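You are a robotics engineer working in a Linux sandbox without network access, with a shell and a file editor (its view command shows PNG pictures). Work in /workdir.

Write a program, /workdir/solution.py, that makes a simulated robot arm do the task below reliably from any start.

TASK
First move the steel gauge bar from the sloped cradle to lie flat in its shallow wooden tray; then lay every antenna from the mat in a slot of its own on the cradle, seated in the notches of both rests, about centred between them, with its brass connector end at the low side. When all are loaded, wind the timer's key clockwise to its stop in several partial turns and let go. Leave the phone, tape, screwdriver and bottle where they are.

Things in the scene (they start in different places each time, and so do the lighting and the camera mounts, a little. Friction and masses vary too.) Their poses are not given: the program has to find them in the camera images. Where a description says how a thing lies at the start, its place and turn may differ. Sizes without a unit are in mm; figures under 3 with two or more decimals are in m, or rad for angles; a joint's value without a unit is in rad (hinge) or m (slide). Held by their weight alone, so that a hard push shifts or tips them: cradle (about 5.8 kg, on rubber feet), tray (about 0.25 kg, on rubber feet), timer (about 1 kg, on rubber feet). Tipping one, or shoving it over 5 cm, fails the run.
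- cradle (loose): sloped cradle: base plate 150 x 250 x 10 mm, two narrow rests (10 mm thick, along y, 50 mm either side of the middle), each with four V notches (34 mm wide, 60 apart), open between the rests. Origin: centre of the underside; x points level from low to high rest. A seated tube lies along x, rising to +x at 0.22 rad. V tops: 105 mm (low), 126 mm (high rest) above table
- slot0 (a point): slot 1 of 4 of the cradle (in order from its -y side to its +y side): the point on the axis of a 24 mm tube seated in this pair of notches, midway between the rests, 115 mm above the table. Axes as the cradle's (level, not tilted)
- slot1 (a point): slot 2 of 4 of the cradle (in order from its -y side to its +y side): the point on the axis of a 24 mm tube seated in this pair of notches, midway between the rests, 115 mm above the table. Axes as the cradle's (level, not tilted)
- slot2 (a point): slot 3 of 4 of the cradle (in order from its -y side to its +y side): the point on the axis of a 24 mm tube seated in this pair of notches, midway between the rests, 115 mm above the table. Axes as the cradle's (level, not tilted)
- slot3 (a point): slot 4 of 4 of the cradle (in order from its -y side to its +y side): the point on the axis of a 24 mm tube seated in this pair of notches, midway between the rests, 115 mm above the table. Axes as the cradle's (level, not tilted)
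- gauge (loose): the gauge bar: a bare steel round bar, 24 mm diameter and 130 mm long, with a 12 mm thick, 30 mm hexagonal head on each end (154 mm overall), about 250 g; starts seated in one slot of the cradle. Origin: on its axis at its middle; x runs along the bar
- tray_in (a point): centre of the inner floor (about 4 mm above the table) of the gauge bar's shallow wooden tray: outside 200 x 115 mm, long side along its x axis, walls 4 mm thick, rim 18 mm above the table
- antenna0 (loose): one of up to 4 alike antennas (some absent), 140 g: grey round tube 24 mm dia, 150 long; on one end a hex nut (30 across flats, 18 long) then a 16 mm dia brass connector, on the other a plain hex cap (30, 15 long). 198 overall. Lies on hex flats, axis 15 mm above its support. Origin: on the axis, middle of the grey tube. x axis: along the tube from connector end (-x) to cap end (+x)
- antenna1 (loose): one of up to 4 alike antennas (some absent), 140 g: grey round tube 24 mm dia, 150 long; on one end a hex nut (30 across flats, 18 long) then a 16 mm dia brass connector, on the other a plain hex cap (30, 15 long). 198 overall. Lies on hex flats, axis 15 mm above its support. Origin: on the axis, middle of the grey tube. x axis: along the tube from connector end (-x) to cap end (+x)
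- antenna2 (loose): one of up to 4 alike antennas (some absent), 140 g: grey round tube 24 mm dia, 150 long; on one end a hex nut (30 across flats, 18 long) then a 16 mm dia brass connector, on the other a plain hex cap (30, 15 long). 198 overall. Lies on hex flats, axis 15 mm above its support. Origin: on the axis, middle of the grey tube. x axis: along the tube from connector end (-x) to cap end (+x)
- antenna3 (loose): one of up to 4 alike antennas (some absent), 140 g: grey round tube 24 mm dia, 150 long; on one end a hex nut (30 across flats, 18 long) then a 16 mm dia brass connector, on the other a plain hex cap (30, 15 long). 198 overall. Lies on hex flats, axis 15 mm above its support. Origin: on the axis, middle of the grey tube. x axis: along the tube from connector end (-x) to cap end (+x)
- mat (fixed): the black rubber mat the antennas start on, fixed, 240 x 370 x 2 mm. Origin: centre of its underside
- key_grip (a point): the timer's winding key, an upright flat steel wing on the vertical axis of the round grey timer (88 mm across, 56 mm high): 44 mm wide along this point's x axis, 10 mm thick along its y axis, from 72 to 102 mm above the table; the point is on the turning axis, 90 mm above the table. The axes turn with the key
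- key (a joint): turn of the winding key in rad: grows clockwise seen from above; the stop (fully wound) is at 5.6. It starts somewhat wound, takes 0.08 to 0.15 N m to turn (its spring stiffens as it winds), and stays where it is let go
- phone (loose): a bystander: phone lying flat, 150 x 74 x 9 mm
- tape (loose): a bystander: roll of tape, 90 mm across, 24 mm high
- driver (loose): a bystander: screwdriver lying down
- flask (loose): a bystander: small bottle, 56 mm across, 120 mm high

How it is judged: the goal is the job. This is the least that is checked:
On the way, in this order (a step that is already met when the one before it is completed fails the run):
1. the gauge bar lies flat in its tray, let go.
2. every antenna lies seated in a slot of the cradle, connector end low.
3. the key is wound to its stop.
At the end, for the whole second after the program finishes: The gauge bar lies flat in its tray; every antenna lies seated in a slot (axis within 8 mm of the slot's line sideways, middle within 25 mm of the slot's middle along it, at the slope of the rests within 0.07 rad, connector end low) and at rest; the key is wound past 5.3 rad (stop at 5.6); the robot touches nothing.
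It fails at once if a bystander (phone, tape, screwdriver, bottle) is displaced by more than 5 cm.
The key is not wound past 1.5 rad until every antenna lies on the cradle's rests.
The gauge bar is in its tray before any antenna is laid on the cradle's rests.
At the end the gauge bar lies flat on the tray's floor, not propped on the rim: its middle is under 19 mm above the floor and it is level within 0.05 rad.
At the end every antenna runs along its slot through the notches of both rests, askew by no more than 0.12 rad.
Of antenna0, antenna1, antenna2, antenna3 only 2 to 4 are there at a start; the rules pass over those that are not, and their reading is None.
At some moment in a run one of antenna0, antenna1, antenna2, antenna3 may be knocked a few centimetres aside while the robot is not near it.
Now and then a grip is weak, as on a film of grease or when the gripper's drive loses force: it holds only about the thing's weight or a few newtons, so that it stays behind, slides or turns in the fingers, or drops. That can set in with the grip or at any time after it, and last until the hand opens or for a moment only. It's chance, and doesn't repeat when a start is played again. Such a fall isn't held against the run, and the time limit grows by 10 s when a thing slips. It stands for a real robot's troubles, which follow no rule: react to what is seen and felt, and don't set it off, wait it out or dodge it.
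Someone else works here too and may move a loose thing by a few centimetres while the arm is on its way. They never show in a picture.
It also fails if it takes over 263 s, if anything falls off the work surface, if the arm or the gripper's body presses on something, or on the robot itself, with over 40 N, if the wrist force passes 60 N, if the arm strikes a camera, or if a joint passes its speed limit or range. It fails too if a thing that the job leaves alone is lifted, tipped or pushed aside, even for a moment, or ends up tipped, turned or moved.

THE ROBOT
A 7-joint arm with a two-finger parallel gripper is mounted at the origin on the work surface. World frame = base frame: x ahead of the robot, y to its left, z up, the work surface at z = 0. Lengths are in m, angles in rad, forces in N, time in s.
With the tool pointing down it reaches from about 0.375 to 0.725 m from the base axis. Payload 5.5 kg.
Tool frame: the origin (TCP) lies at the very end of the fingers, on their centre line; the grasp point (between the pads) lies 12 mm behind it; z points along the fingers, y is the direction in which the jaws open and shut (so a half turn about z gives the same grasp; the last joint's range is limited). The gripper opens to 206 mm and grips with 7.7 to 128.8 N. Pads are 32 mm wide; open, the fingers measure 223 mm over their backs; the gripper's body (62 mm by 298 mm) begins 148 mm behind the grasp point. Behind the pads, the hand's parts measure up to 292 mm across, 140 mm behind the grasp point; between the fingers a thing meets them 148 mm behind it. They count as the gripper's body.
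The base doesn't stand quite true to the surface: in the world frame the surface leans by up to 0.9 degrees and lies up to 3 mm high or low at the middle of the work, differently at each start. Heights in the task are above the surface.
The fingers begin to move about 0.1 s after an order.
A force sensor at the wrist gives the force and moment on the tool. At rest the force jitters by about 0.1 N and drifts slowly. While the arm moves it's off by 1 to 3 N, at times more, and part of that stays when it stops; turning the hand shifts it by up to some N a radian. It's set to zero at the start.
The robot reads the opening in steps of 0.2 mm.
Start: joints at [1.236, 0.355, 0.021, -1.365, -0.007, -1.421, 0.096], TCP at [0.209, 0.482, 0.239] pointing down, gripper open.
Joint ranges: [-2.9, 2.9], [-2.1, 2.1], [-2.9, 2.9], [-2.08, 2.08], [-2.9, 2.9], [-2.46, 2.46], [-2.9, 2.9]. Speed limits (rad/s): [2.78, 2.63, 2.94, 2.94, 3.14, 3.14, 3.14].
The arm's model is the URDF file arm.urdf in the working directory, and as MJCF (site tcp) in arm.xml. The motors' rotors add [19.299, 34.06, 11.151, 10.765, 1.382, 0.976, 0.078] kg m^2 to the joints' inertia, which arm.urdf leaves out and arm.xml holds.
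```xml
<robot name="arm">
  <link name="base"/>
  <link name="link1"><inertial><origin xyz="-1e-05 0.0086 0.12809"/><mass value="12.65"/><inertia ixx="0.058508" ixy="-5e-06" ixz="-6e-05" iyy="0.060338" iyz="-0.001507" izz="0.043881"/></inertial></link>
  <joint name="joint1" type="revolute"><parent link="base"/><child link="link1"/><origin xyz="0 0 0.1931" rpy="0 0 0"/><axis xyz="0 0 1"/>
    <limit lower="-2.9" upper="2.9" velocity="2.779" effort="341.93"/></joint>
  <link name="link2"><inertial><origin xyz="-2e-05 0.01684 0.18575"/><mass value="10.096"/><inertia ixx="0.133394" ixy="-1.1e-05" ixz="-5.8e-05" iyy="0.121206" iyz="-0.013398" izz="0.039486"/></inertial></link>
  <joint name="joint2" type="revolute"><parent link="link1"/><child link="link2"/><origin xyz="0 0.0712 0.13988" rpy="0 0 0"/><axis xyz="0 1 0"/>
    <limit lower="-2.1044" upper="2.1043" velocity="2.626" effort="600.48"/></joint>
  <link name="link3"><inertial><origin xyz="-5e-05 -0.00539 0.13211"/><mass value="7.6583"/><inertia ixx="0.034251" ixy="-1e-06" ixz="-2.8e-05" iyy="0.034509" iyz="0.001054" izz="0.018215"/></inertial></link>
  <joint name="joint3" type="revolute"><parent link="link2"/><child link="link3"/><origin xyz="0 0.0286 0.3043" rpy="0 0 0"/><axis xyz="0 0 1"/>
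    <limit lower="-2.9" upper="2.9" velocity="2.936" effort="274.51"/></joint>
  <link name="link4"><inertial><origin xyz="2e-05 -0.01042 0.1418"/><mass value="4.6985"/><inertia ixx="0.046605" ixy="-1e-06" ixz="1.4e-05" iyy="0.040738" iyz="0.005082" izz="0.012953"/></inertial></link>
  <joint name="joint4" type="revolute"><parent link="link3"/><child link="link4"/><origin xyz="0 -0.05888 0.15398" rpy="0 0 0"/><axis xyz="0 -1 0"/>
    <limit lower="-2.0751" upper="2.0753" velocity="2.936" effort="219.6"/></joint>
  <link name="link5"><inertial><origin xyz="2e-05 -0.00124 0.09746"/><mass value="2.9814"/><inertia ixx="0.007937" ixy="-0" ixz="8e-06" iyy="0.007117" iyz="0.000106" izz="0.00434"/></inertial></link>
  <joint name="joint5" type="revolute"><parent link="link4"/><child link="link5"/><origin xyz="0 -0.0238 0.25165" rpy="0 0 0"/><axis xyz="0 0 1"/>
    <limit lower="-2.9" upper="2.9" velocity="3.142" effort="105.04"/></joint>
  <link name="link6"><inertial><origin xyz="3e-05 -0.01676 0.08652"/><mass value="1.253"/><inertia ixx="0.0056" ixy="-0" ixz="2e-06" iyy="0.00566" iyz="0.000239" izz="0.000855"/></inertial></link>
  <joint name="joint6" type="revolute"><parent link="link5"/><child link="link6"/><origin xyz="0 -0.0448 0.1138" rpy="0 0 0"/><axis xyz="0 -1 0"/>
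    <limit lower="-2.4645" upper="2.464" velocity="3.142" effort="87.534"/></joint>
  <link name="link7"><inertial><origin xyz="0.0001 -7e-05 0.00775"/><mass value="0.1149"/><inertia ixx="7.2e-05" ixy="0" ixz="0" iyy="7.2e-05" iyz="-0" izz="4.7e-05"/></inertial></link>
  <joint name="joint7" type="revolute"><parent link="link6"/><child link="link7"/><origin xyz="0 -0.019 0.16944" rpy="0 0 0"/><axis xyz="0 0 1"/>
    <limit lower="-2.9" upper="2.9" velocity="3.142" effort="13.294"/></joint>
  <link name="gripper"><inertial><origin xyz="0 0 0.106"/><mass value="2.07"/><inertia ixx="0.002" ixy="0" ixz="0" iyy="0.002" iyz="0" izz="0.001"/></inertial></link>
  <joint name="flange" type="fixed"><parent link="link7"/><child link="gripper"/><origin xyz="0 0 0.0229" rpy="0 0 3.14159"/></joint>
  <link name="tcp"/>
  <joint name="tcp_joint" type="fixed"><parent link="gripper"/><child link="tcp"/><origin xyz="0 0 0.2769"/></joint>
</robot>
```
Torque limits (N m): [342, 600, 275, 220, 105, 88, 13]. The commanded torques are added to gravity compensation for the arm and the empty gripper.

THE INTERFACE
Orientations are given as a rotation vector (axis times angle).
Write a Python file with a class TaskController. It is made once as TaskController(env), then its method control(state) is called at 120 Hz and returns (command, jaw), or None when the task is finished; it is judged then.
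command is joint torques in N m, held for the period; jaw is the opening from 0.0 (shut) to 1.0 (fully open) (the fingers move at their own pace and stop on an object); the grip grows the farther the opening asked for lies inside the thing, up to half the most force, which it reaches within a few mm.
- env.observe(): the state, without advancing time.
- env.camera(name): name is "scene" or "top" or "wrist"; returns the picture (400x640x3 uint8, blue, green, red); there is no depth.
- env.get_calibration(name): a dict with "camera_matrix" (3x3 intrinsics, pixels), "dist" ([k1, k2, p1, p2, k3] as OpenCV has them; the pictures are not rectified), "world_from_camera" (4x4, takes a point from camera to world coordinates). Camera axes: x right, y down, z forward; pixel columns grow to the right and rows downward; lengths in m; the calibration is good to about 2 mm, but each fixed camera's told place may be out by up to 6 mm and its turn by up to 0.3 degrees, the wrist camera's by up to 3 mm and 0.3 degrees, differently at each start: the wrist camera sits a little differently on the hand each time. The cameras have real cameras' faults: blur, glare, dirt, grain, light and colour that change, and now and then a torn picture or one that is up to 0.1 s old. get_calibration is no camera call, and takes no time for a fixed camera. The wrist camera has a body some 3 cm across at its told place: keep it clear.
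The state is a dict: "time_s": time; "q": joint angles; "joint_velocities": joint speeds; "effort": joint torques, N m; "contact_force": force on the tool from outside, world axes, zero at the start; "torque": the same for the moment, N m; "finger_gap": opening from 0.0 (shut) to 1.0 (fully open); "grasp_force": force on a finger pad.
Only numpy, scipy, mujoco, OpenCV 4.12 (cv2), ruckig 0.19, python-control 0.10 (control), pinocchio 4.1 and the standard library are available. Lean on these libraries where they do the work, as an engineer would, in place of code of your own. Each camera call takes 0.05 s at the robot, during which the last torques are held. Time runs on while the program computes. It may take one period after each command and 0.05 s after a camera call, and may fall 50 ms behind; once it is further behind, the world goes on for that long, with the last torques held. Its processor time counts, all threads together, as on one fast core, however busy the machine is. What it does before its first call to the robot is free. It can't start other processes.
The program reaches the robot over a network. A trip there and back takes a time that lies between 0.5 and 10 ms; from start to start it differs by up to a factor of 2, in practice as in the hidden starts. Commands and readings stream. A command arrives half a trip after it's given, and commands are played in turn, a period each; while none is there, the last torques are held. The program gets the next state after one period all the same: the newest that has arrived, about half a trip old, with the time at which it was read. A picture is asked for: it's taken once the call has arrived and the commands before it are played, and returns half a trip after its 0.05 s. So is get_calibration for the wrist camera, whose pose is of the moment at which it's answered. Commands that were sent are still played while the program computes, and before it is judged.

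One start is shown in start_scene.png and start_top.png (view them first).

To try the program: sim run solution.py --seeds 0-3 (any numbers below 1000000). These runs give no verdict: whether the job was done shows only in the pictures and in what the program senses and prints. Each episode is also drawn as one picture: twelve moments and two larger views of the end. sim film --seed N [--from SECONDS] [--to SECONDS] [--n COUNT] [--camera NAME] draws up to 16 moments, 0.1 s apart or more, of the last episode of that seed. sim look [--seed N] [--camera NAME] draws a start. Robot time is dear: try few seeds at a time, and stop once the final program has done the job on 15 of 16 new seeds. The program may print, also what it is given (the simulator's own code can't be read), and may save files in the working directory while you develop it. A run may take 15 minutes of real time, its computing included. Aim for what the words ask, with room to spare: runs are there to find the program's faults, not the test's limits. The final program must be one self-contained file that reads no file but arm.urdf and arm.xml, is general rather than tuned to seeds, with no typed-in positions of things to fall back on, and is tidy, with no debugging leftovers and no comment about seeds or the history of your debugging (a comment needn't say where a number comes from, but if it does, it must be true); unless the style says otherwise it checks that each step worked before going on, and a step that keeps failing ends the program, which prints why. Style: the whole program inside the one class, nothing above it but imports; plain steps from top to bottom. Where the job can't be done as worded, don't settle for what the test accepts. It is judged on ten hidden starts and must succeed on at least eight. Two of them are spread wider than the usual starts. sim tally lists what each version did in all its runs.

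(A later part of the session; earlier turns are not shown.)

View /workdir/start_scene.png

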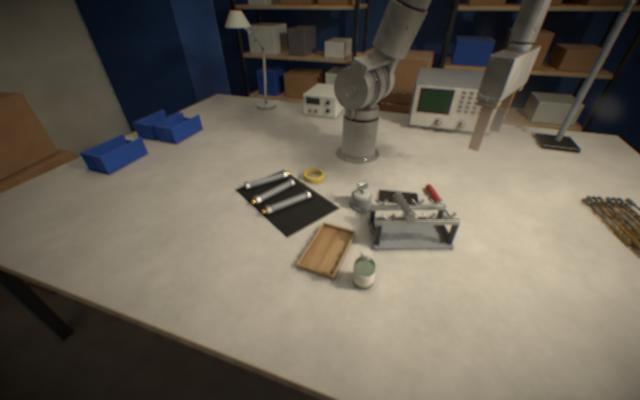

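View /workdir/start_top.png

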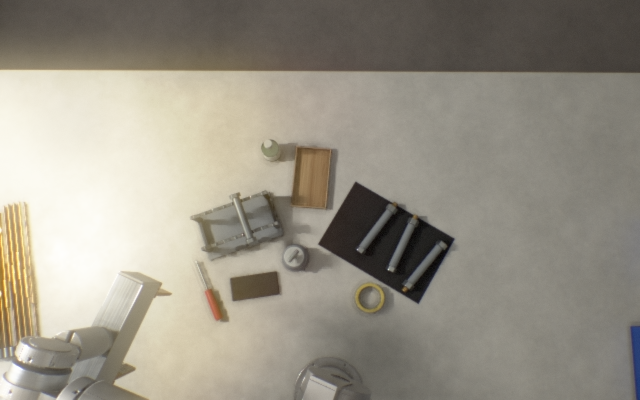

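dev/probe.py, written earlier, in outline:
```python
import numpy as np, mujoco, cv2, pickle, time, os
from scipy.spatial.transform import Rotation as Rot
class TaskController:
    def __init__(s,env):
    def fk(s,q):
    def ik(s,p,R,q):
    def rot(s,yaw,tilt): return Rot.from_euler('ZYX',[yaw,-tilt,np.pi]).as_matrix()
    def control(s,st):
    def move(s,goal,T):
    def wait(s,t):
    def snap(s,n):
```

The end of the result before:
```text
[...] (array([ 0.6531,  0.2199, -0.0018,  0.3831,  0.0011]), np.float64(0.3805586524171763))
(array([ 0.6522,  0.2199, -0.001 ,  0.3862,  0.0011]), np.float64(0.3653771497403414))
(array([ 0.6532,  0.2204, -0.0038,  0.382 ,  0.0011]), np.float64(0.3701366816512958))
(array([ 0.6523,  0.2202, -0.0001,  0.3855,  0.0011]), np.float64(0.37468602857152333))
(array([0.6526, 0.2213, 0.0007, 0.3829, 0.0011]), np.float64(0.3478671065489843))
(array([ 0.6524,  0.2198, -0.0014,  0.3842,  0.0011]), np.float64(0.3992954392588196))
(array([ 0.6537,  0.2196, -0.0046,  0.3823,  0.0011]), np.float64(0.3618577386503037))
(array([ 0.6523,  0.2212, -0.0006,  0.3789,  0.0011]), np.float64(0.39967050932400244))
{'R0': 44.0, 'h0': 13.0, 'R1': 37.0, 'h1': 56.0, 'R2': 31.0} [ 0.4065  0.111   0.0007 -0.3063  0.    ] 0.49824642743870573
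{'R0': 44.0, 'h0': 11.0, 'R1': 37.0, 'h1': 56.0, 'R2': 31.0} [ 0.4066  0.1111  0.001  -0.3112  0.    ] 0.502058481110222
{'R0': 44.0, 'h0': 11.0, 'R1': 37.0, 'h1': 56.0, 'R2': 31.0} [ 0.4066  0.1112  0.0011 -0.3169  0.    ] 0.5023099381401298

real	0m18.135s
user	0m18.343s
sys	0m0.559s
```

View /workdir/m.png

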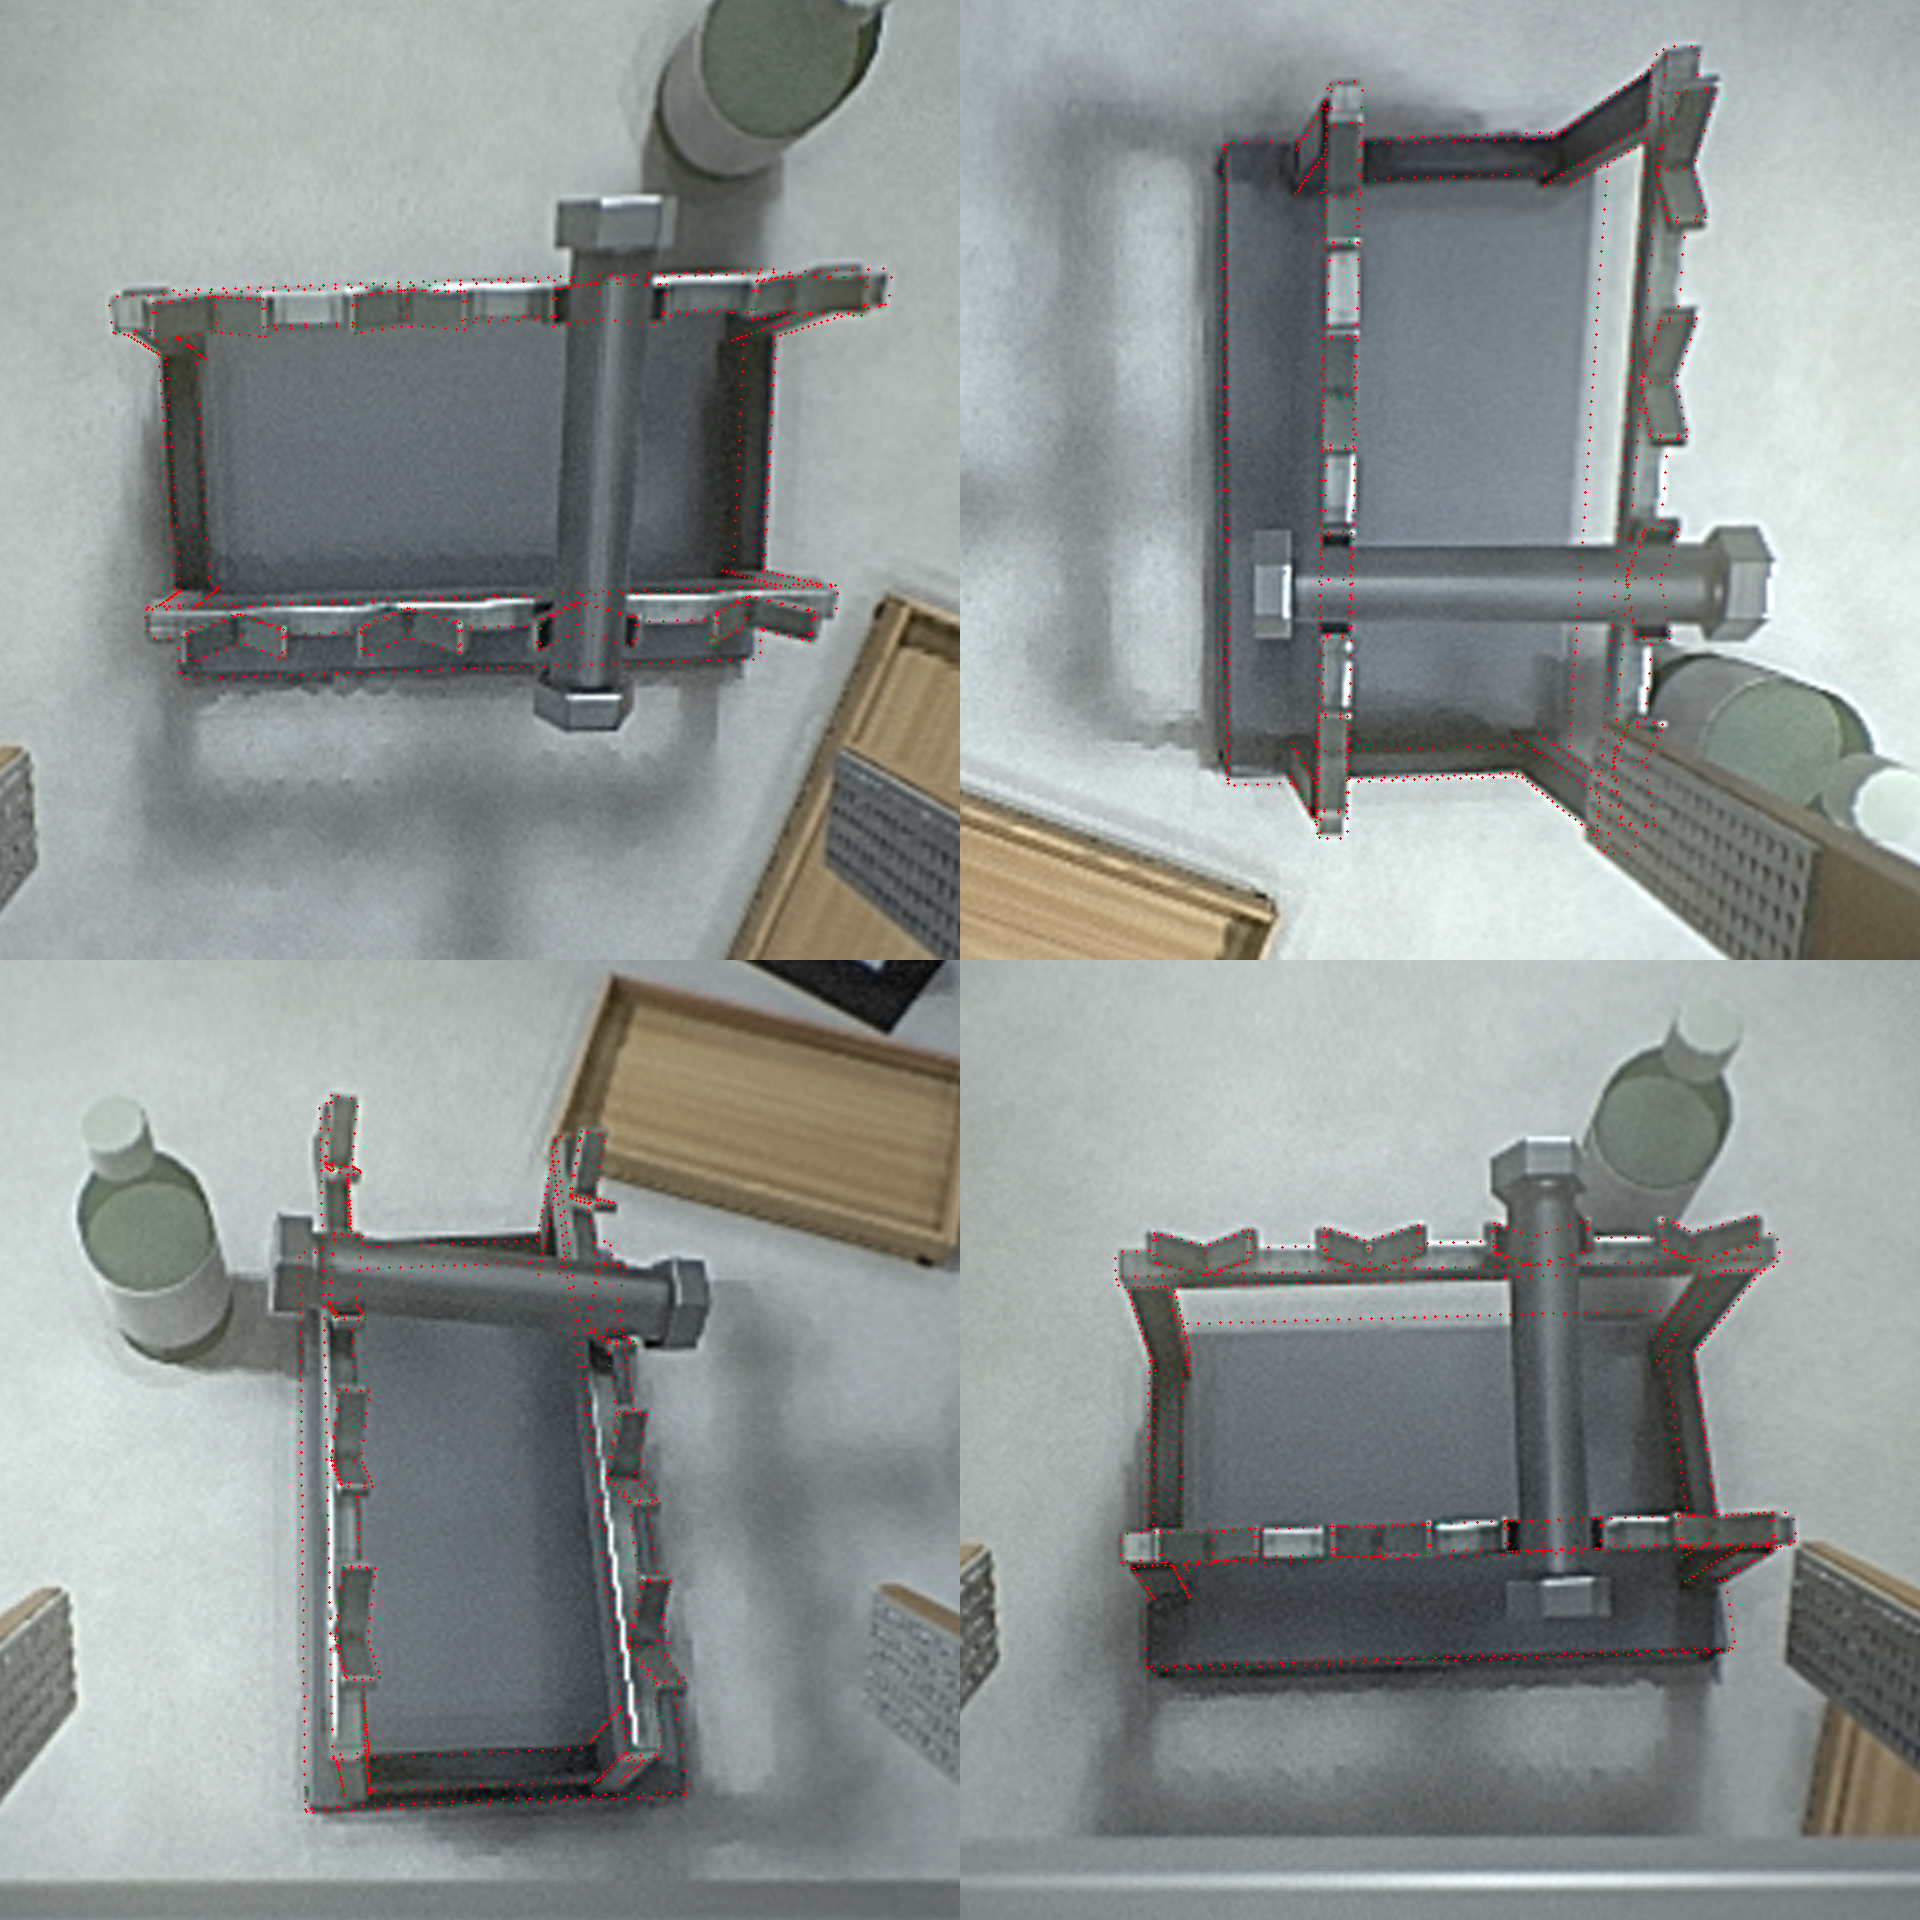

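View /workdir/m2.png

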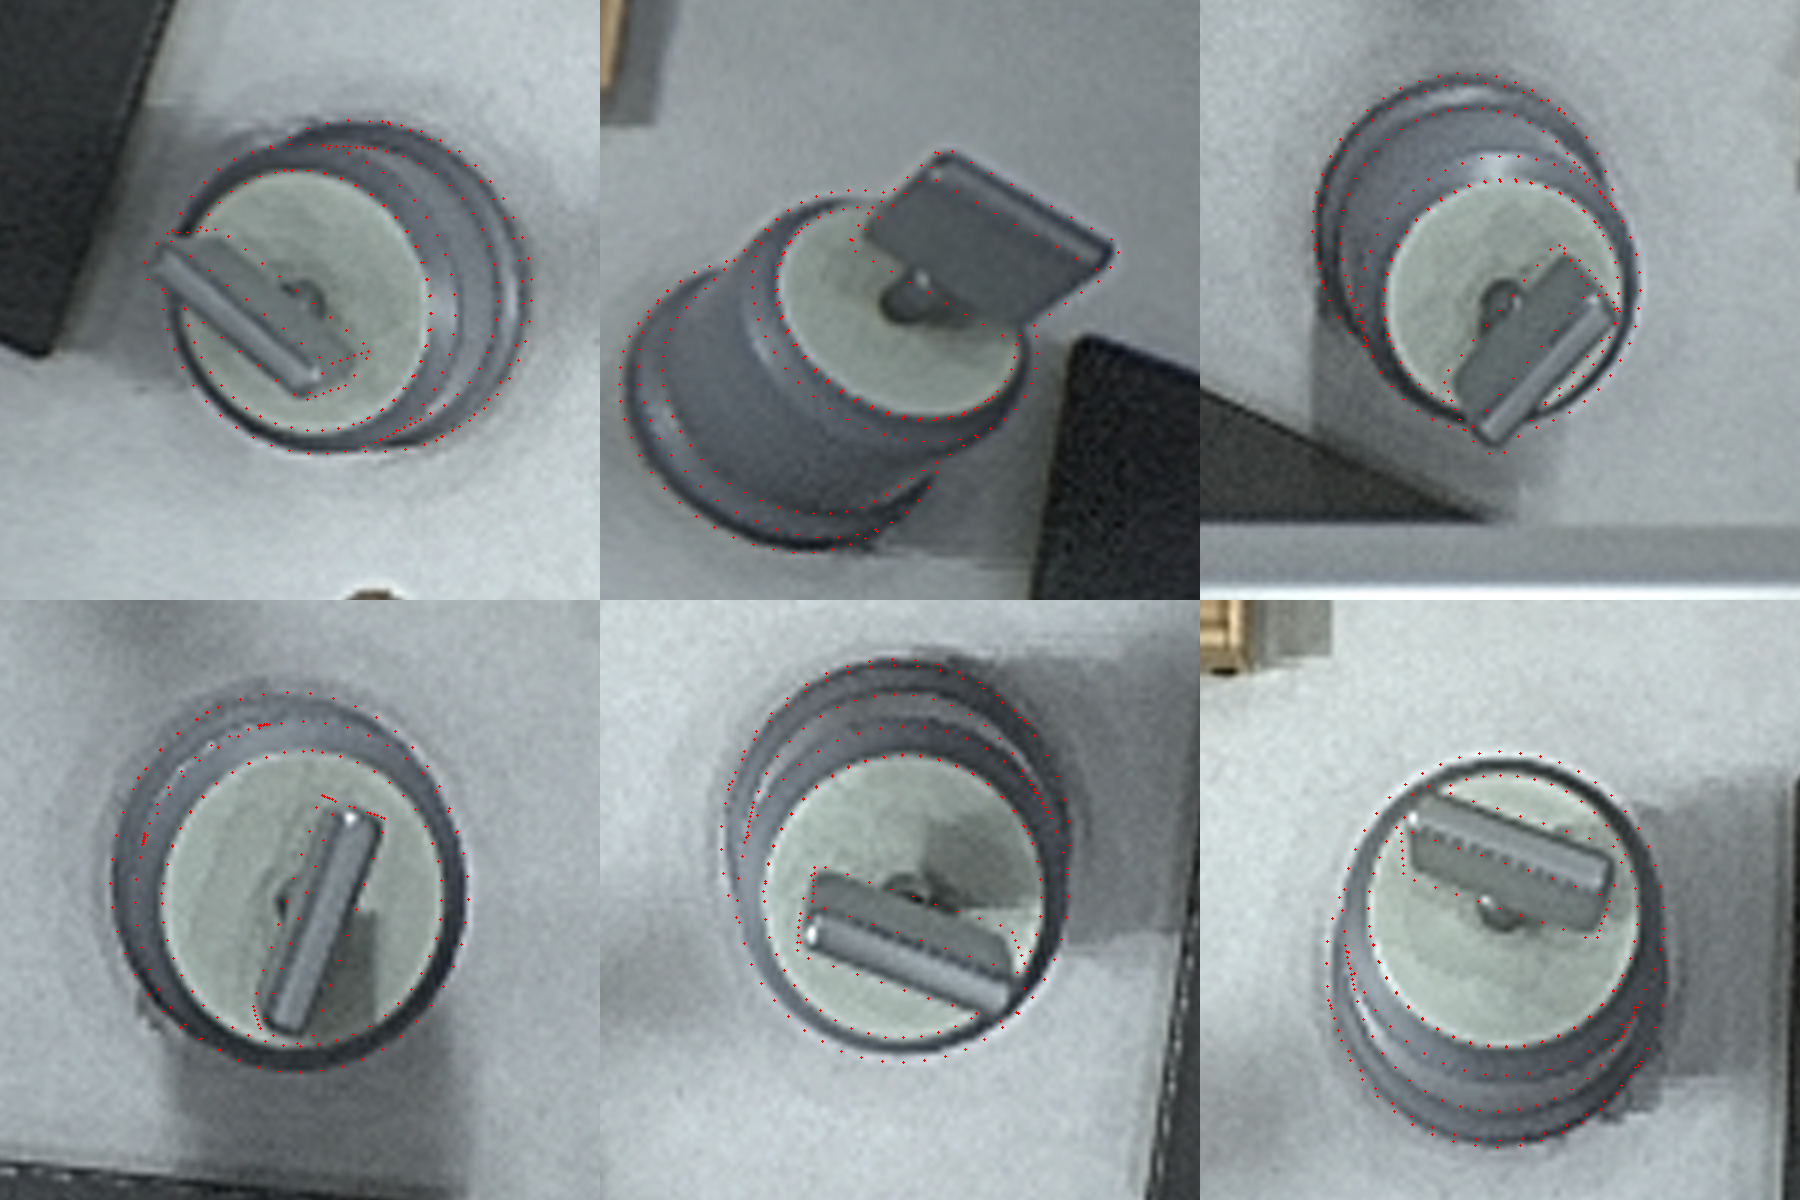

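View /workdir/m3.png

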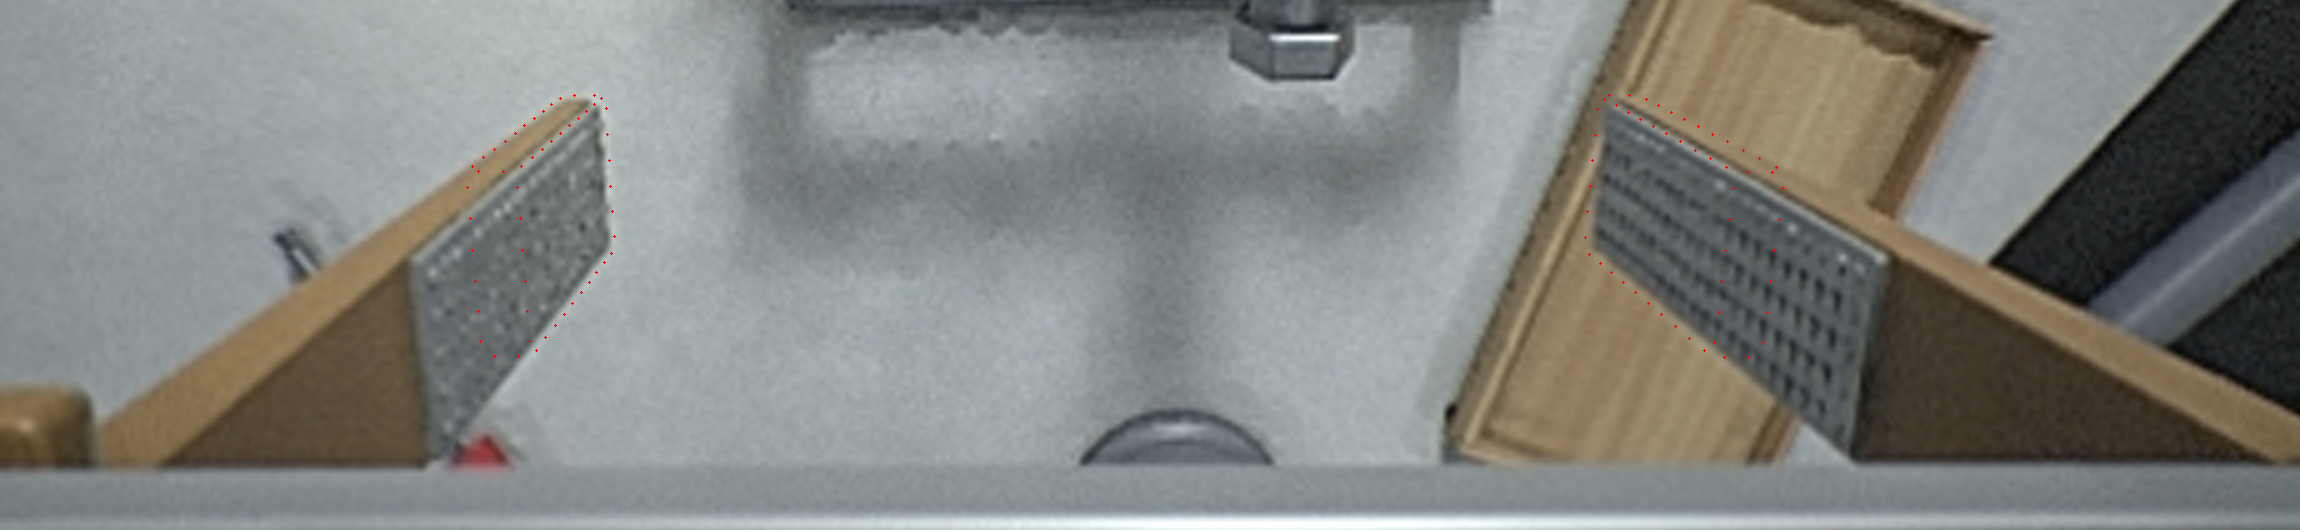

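```bash
cd /workdir; cat > dev/kin.py <<'E'
import numpy as np,sys
sys.path.insert(0,'dev');np.set_printoptions(precision=2,suppress=True)
from probe import TaskController as T
class E:
    def observe(s): return dict(q=[1.236,0.355,0.021,-1.365,-0.007,-1.421,0.096])
c=T(E())
for r,z,t in[(.36,.005,0),(.38,.005,0),(.38,.2,0),(.34,.2,0),(.5,.005,0),(.5,.2,0),(.6,.1,0),(.72,.2,0),(.72,.005,0),(.5,.1,-.22),(.65,.2,-.22)]:
  for sg in(1,-1):
    o=[]
    for S in(.6,1.,1.3):
        q=np.array([0,.4,0,-1.3,0,-1.4,0]);q=c.ik(np.array([r,0,z]),c.rot(0,0),q)
        for u in np.linspace(0,1,30):
            q[2]=-sg*S*u;q=c.ik(np.array([r,0,z]),c.rot(sg*np.pi*u,t*u),q)
        o.append(q)
    print(r,z,t,sg,*o)
E
python dev/kin.py
```

```text
0.36 0.005 0 1 [ 0.57  0.55 -0.6  -2.01  0.46 -0.72 -3.45] [ 0.74  0.83 -1.   -1.91  0.89 -0.93 -3.84] [ 0.76  1.12 -1.3  -1.87  1.19 -1.21 -4.11]
0.36 0.005 0 -1 [-0.37  0.2   0.6  -2.37 -0.2  -0.62  3.53] [-0.68  0.16  1.   -2.46 -0.24 -0.61  3.66] [-0.9   0.15  1.3  -2.51 -0.25 -0.61  3.75]
0.38 0.005 0 1 [ 0.56  0.58 -0.6  -1.95  0.47 -0.75 -3.46] [ 0.72  0.86 -1.   -1.85  0.9  -0.96 -3.84] [ 0.74  1.14 -1.3  -1.81  1.19 -1.23 -4.09]
0.38 0.005 0 -1 [-0.37  0.24  0.6  -2.32 -0.22 -0.64  3.54] [-0.68  0.21  1.   -2.41 -0.29 -0.64  3.69] [-0.9   0.2   1.3  -2.47 -0.33 -0.65  3.8 ]
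0.38 0.2 0 1 [ 0.63  0.25 -0.6  -1.7   0.15 -1.24 -3.14] [ 0.84  0.46 -1.   -1.62  0.4  -1.28 -3.37] [ 0.86  0.71 -1.3  -1.57  0.69 -1.39 -3.65]
0.38 0.2 0 -1 [-0.46 -0.06  0.6  -1.97  0.04 -1.22  3.27] [-0.88 -0.18  1.   -2.03  0.16 -1.22  3.2 ] [-1.3  -0.39  1.3  -2.03  0.4  -1.24  2.98]
0.34 0.2 0 1 [ 0.71  0.14 -0.6  -1.8   0.08 -1.22 -3.06] [ 0.96  0.34 -1.   -1.73  0.3  -1.24 -3.25] [ 0.98  0.6  -1.3  -1.68  0.59 -1.33 -3.56]
0.34 0.2 0 -1 [-0.49 -0.16  0.6  -2.05  0.09 -1.23  3.21] [-0.97 -0.32  1.   -2.1   0.28 -1.23  3.05] [ 124.8   -37.27    1.3  -149.52  104.73  -85.23   83.05]
0.5 0.005 0 1 [ 0.46  0.77 -0.6  -1.6   0.52 -0.93 -3.47] [ 0.58  1.02 -1.   -1.51  0.92 -1.13 -3.75] [ 0.61  1.25 -1.3  -1.47  1.21 -1.35 -3.92]
0.5 0.005 0 -1 [-0.36  0.44  0.6  -1.99 -0.34 -0.81  3.58] [-0.65  0.45  1.   -2.1  -0.51 -0.85  3.79] [-0.85  0.52  1.3  -2.16 -0.64 -0.93  3.96]
0.5 0.2 0 1 [ 0.46  0.53 -0.6  -1.36  0.3  -1.34 -3.28] [ 0.59  0.74 -1.   -1.28  0.61 -1.44 -3.5 ] [ 0.6   0.93 -1.3  -1.23  0.88 -1.57 -3.69]
0.5 0.2 0 -1 [-0.38  0.21  0.6  -1.68 -0.12 -1.29  3.39] [-0.71  0.17  1.   -1.77 -0.15 -1.28  3.47] [-0.94  0.16  1.3  -1.82 -0.16 -1.28  3.54]
0.6 0.1 0 1 [ 0.36  0.82 -0.6  -1.18  0.45 -1.27 -3.36] [ 0.45  1.02 -1.   -1.09  0.82 -1.4  -3.56] [ 0.45  1.18 -1.3  -1.06  1.1  -1.54 -3.68]
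0.6 0.1 0 -1 [-0.32  0.51  0.6  -1.55 -0.3  -1.17  3.48] [-0.59  0.52  1.   -1.66 -0.46 -1.22  3.66] [-0.77  0.59  1.3  -1.73 -0.59 -1.29  3.81]
0.72 0.2 0 1 [ 0.15  1.05 -0.6  -0.39  0.52 -1.76 -3.21] [ 0.15  1.15 -1.   -0.33  0.91 -1.8  -3.28] [ 0.13  1.2  -1.3  -0.32  1.2  -1.84 -3.33]
0.72 0.2 0 -1 [-0.17  0.77  0.6  -0.78 -0.41 -1.68  3.39] [-0.36  0.76  1.   -0.93 -0.62 -1.71  3.53] [-0.5   0.8   1.3  -1.02 -0.78 -1.78  3.64]
0.72 0.005 0 1 [ 0.24  1.16 -0.6  -0.77  0.56 -1.33 -3.32] [ 0.27  1.3  -1.   -0.69  0.96 -1.44 -3.44] [ 0.27  1.41 -1.3  -0.67  1.26 -1.54 -3.51]
0.72 0.005 0 -1 [-0.24  0.86  0.6  -1.19 -0.47 -1.23  3.49] [-0.46  0.89  1.   -1.32 -0.74 -1.32  3.68] [-0.6   0.99  1.3  -1.39 -0.95 -1.45  3.81]
0.5 0.1 -0.22 1 [ 0.57  0.44 -0.6  -1.82  0.35 -0.75 -3.33] [ 0.74  0.69 -1.   -1.72  0.77 -0.91 -3.67] [ 0.76  0.94 -1.3  -1.67  1.1  -1.13 -3.93]
0.5 0.1 -0.22 -1 [-0.4   0.11  0.6  -2.16 -0.17 -0.68  3.45] [-0.74  0.05  1.   -2.24 -0.16 -0.67  3.51] [-0.99  0.01  1.3  -2.28 -0.12 -0.65  3.54]
0.65 0.2 -0.22 1 [ 0.4   0.64 -0.6  -1.22  0.39 -1.17 -3.32] [ 0.5   0.84 -1.   -1.13  0.76 -1.29 -3.52] [ 0.51  1.   -1.3  -1.09  1.06 -1.43 -3.66]
0.65 0.2 -0.22 -1 [-0.35  0.33  0.6  -1.58 -0.26 -1.09  3.44] [-0.65  0.31  1.   -1.68 -0.36 -1.1   3.58] [-0.86  0.33  1.3  -1.74 -0.45 -1.13  3.69]
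```

```bash
cd /workdir; sed -i 's/q\[2\]=-sg/q[2]=sg/; s/(.36,.005,0),(.38,.005,0),/(.38,.005,0),(.42,.005,0),(.45,.005,0),/' dev/kin.py; python dev/kin.py
```

```text
0.38 0.005 0 1 [-0.37  0.24  0.6  -2.32 -0.22 -0.64 -2.74] [-0.68  0.21  1.   -2.41 -0.29 -0.64 -2.6 ] [-0.9   0.2   1.3  -2.47 -0.33 -0.65 -2.48]
0.38 0.005 0 -1 [ 0.56  0.58 -0.6  -1.95  0.47 -0.75  2.82] [ 0.72  0.86 -1.   -1.85  0.9  -0.96  2.45] [ 0.74  1.14 -1.3  -1.81  1.19 -1.23  2.2 ]
0.42 0.005 0 1 [-0.37  0.31  0.6  -2.21 -0.27 -0.69 -2.72] [-0.68  0.29  1.   -2.31 -0.38 -0.71 -2.54] [-0.89  0.31  1.3  -2.37 -0.45 -0.74 -2.4 ]
0.42 0.005 0 -1 [ 0.52  0.65 -0.6  -1.84  0.49 -0.81  2.81] [ 0.67  0.92 -1.   -1.74  0.9  -1.02  2.47] [ 0.7   1.18 -1.3  -1.7   1.2  -1.27  2.25]
0.45 0.005 0 1 [-0.37  0.36  0.6  -2.13 -0.3  -0.73 -2.71] [-0.67  0.35  1.   -2.24 -0.43 -0.76 -2.52] [-0.88  0.39  1.3  -2.3  -0.53 -0.81 -2.36]
0.45 0.005 0 -1 [ 0.5   0.69 -0.6  -1.75  0.5  -0.85  2.81] [ 0.64  0.96 -1.   -1.66  0.91 -1.06  2.49] [ 0.66  1.2  -1.3  -1.62  1.2  -1.3   2.29]
0.38 0.2 0 1 [-0.46 -0.06  0.6  -1.97  0.04 -1.22 -3.02] [-0.88 -0.18  1.   -2.03  0.16 -1.22 -3.09] [-1.3  -0.39  1.3  -2.03  0.4  -1.24 -3.3 ]
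0.38 0.2 0 -1 [ 0.63  0.25 -0.6  -1.7   0.15 -1.24  3.14] [ 0.84  0.46 -1.   -1.62  0.4  -1.28  2.91] [ 0.86  0.71 -1.3  -1.57  0.69 -1.39  2.64]
0.34 0.2 0 1 [-0.49 -0.16  0.6  -2.05  0.09 -1.23 -3.07] [-0.97 -0.32  1.   -2.1   0.28 -1.23 -3.23] [-109.64  -50.88    1.3    71.56  -53.27   95.32   65.35]
0.34 0.2 0 -1 [ 0.71  0.14 -0.6  -1.8   0.08 -1.22  3.23] [ 0.96  0.34 -1.   -1.73  0.3  -1.24  3.03] [ 0.98  0.6  -1.3  -1.68  0.59 -1.33  2.72]
0.5 0.005 0 1 [-0.36  0.44  0.6  -1.99 -0.34 -0.81 -2.7 ] [-0.65  0.45  1.   -2.1  -0.51 -0.85 -2.49] [-0.85  0.52  1.3  -2.16 -0.64 -0.93 -2.32]
0.5 0.005 0 -1 [ 0.46  0.77 -0.6  -1.6   0.52 -0.93  2.81] [ 0.58  1.02 -1.   -1.51  0.92 -1.13  2.53] [ 0.61  1.25 -1.3  -1.47  1.21 -1.35  2.36]
0.5 0.2 0 1 [-0.38  0.21  0.6  -1.68 -0.12 -1.29 -2.9 ] [-0.71  0.17  1.   -1.77 -0.15 -1.28 -2.81] [-0.94  0.16  1.3  -1.82 -0.16 -1.28 -2.74]
0.5 0.2 0 -1 [ 0.46  0.53 -0.6  -1.36  0.3  -1.34  3.  ] [ 0.59  0.74 -1.   -1.28  0.61 -1.44  2.78] [ 0.6   0.93 -1.3  -1.23  0.88 -1.57  2.6 ]
0.6 0.1 0 1 [-0.32  0.51  0.6  -1.55 -0.3  -1.17 -2.8 ] [-0.59  0.52  1.   -1.66 -0.46 -1.22 -2.62] [-0.77  0.59  1.3  -1.73 -0.59 -1.29 -2.48]
0.6 0.1 0 -1 [ 0.36  0.82 -0.6  -1.18  0.45 -1.27  2.92] [ 0.45  1.02 -1.   -1.09  0.82 -1.4   2.73] [ 0.45  1.18 -1.3  -1.06  1.1  -1.54  2.6 ]
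0.72 0.2 0 1 [-0.17  0.77  0.6  -0.78 -0.41 -1.68 -2.89] [-0.36  0.76  1.   -0.93 -0.62 -1.71 -2.75] [-0.5   0.8   1.3  -1.02 -0.78 -1.78 -2.65]
0.72 0.2 0 -1 [ 0.15  1.05 -0.6  -0.39  0.52 -1.76  3.07] [ 0.15  1.15 -1.   -0.33  0.91 -1.8   3.  ] [ 0.13  1.2  -1.3  -0.32  1.2  -1.84  2.95]
0.72 0.005 0 1 [-0.24  0.86  0.6  -1.19 -0.47 -1.23 -2.79] [-0.46  0.89  1.   -1.32 -0.74 -1.32 -2.6 ] [-0.6   0.99  1.3  -1.39 -0.95 -1.45 -2.47]
0.72 0.005 0 -1 [ 0.24  1.16 -0.6  -0.77  0.56 -1.33  2.96] [ 0.27  1.3  -1.   -0.69  0.96 -1.44  2.84] [ 0.27  1.41 -1.3  -0.67  1.26 -1.54  2.77]
0.5 0.1 -0.22 1 [-0.4   0.11  0.6  -2.16 -0.17 -0.68 -2.83] [-0.74  0.05  1.   -2.24 -0.16 -0.67 -2.77] [-0.99  0.01  1.3  -2.28 -0.12 -0.65 -2.75]
0.5 0.1 -0.22 -1 [ 0.57  0.44 -0.6  -1.82  0.35 -0.75  2.95] [ 0.74  0.69 -1.   -1.72  0.77 -0.91  2.61] [ 0.76  0.94 -1.3  -1.67  1.1  -1.13  2.36]
0.65 0.2 -0.22 1 [-0.35  0.33  0.6  -1.58 -0.26 -1.09 -2.84] [-0.65  0.31  1.   -1.68 -0.36 -1.1  -2.71] [-0.86  0.33  1.3  -1.74 -0.45 -1.13 -2.59]
0.65 0.2 -0.22 -1 [ 0.4   0.64 -0.6  -1.22  0.39 -1.17  2.96] [ 0.5   0.84 -1.   -1.13  0.76 -1.29  2.76] [ 0.51  1.   -1.3  -1.09  1.06 -1.43  2.62]
```

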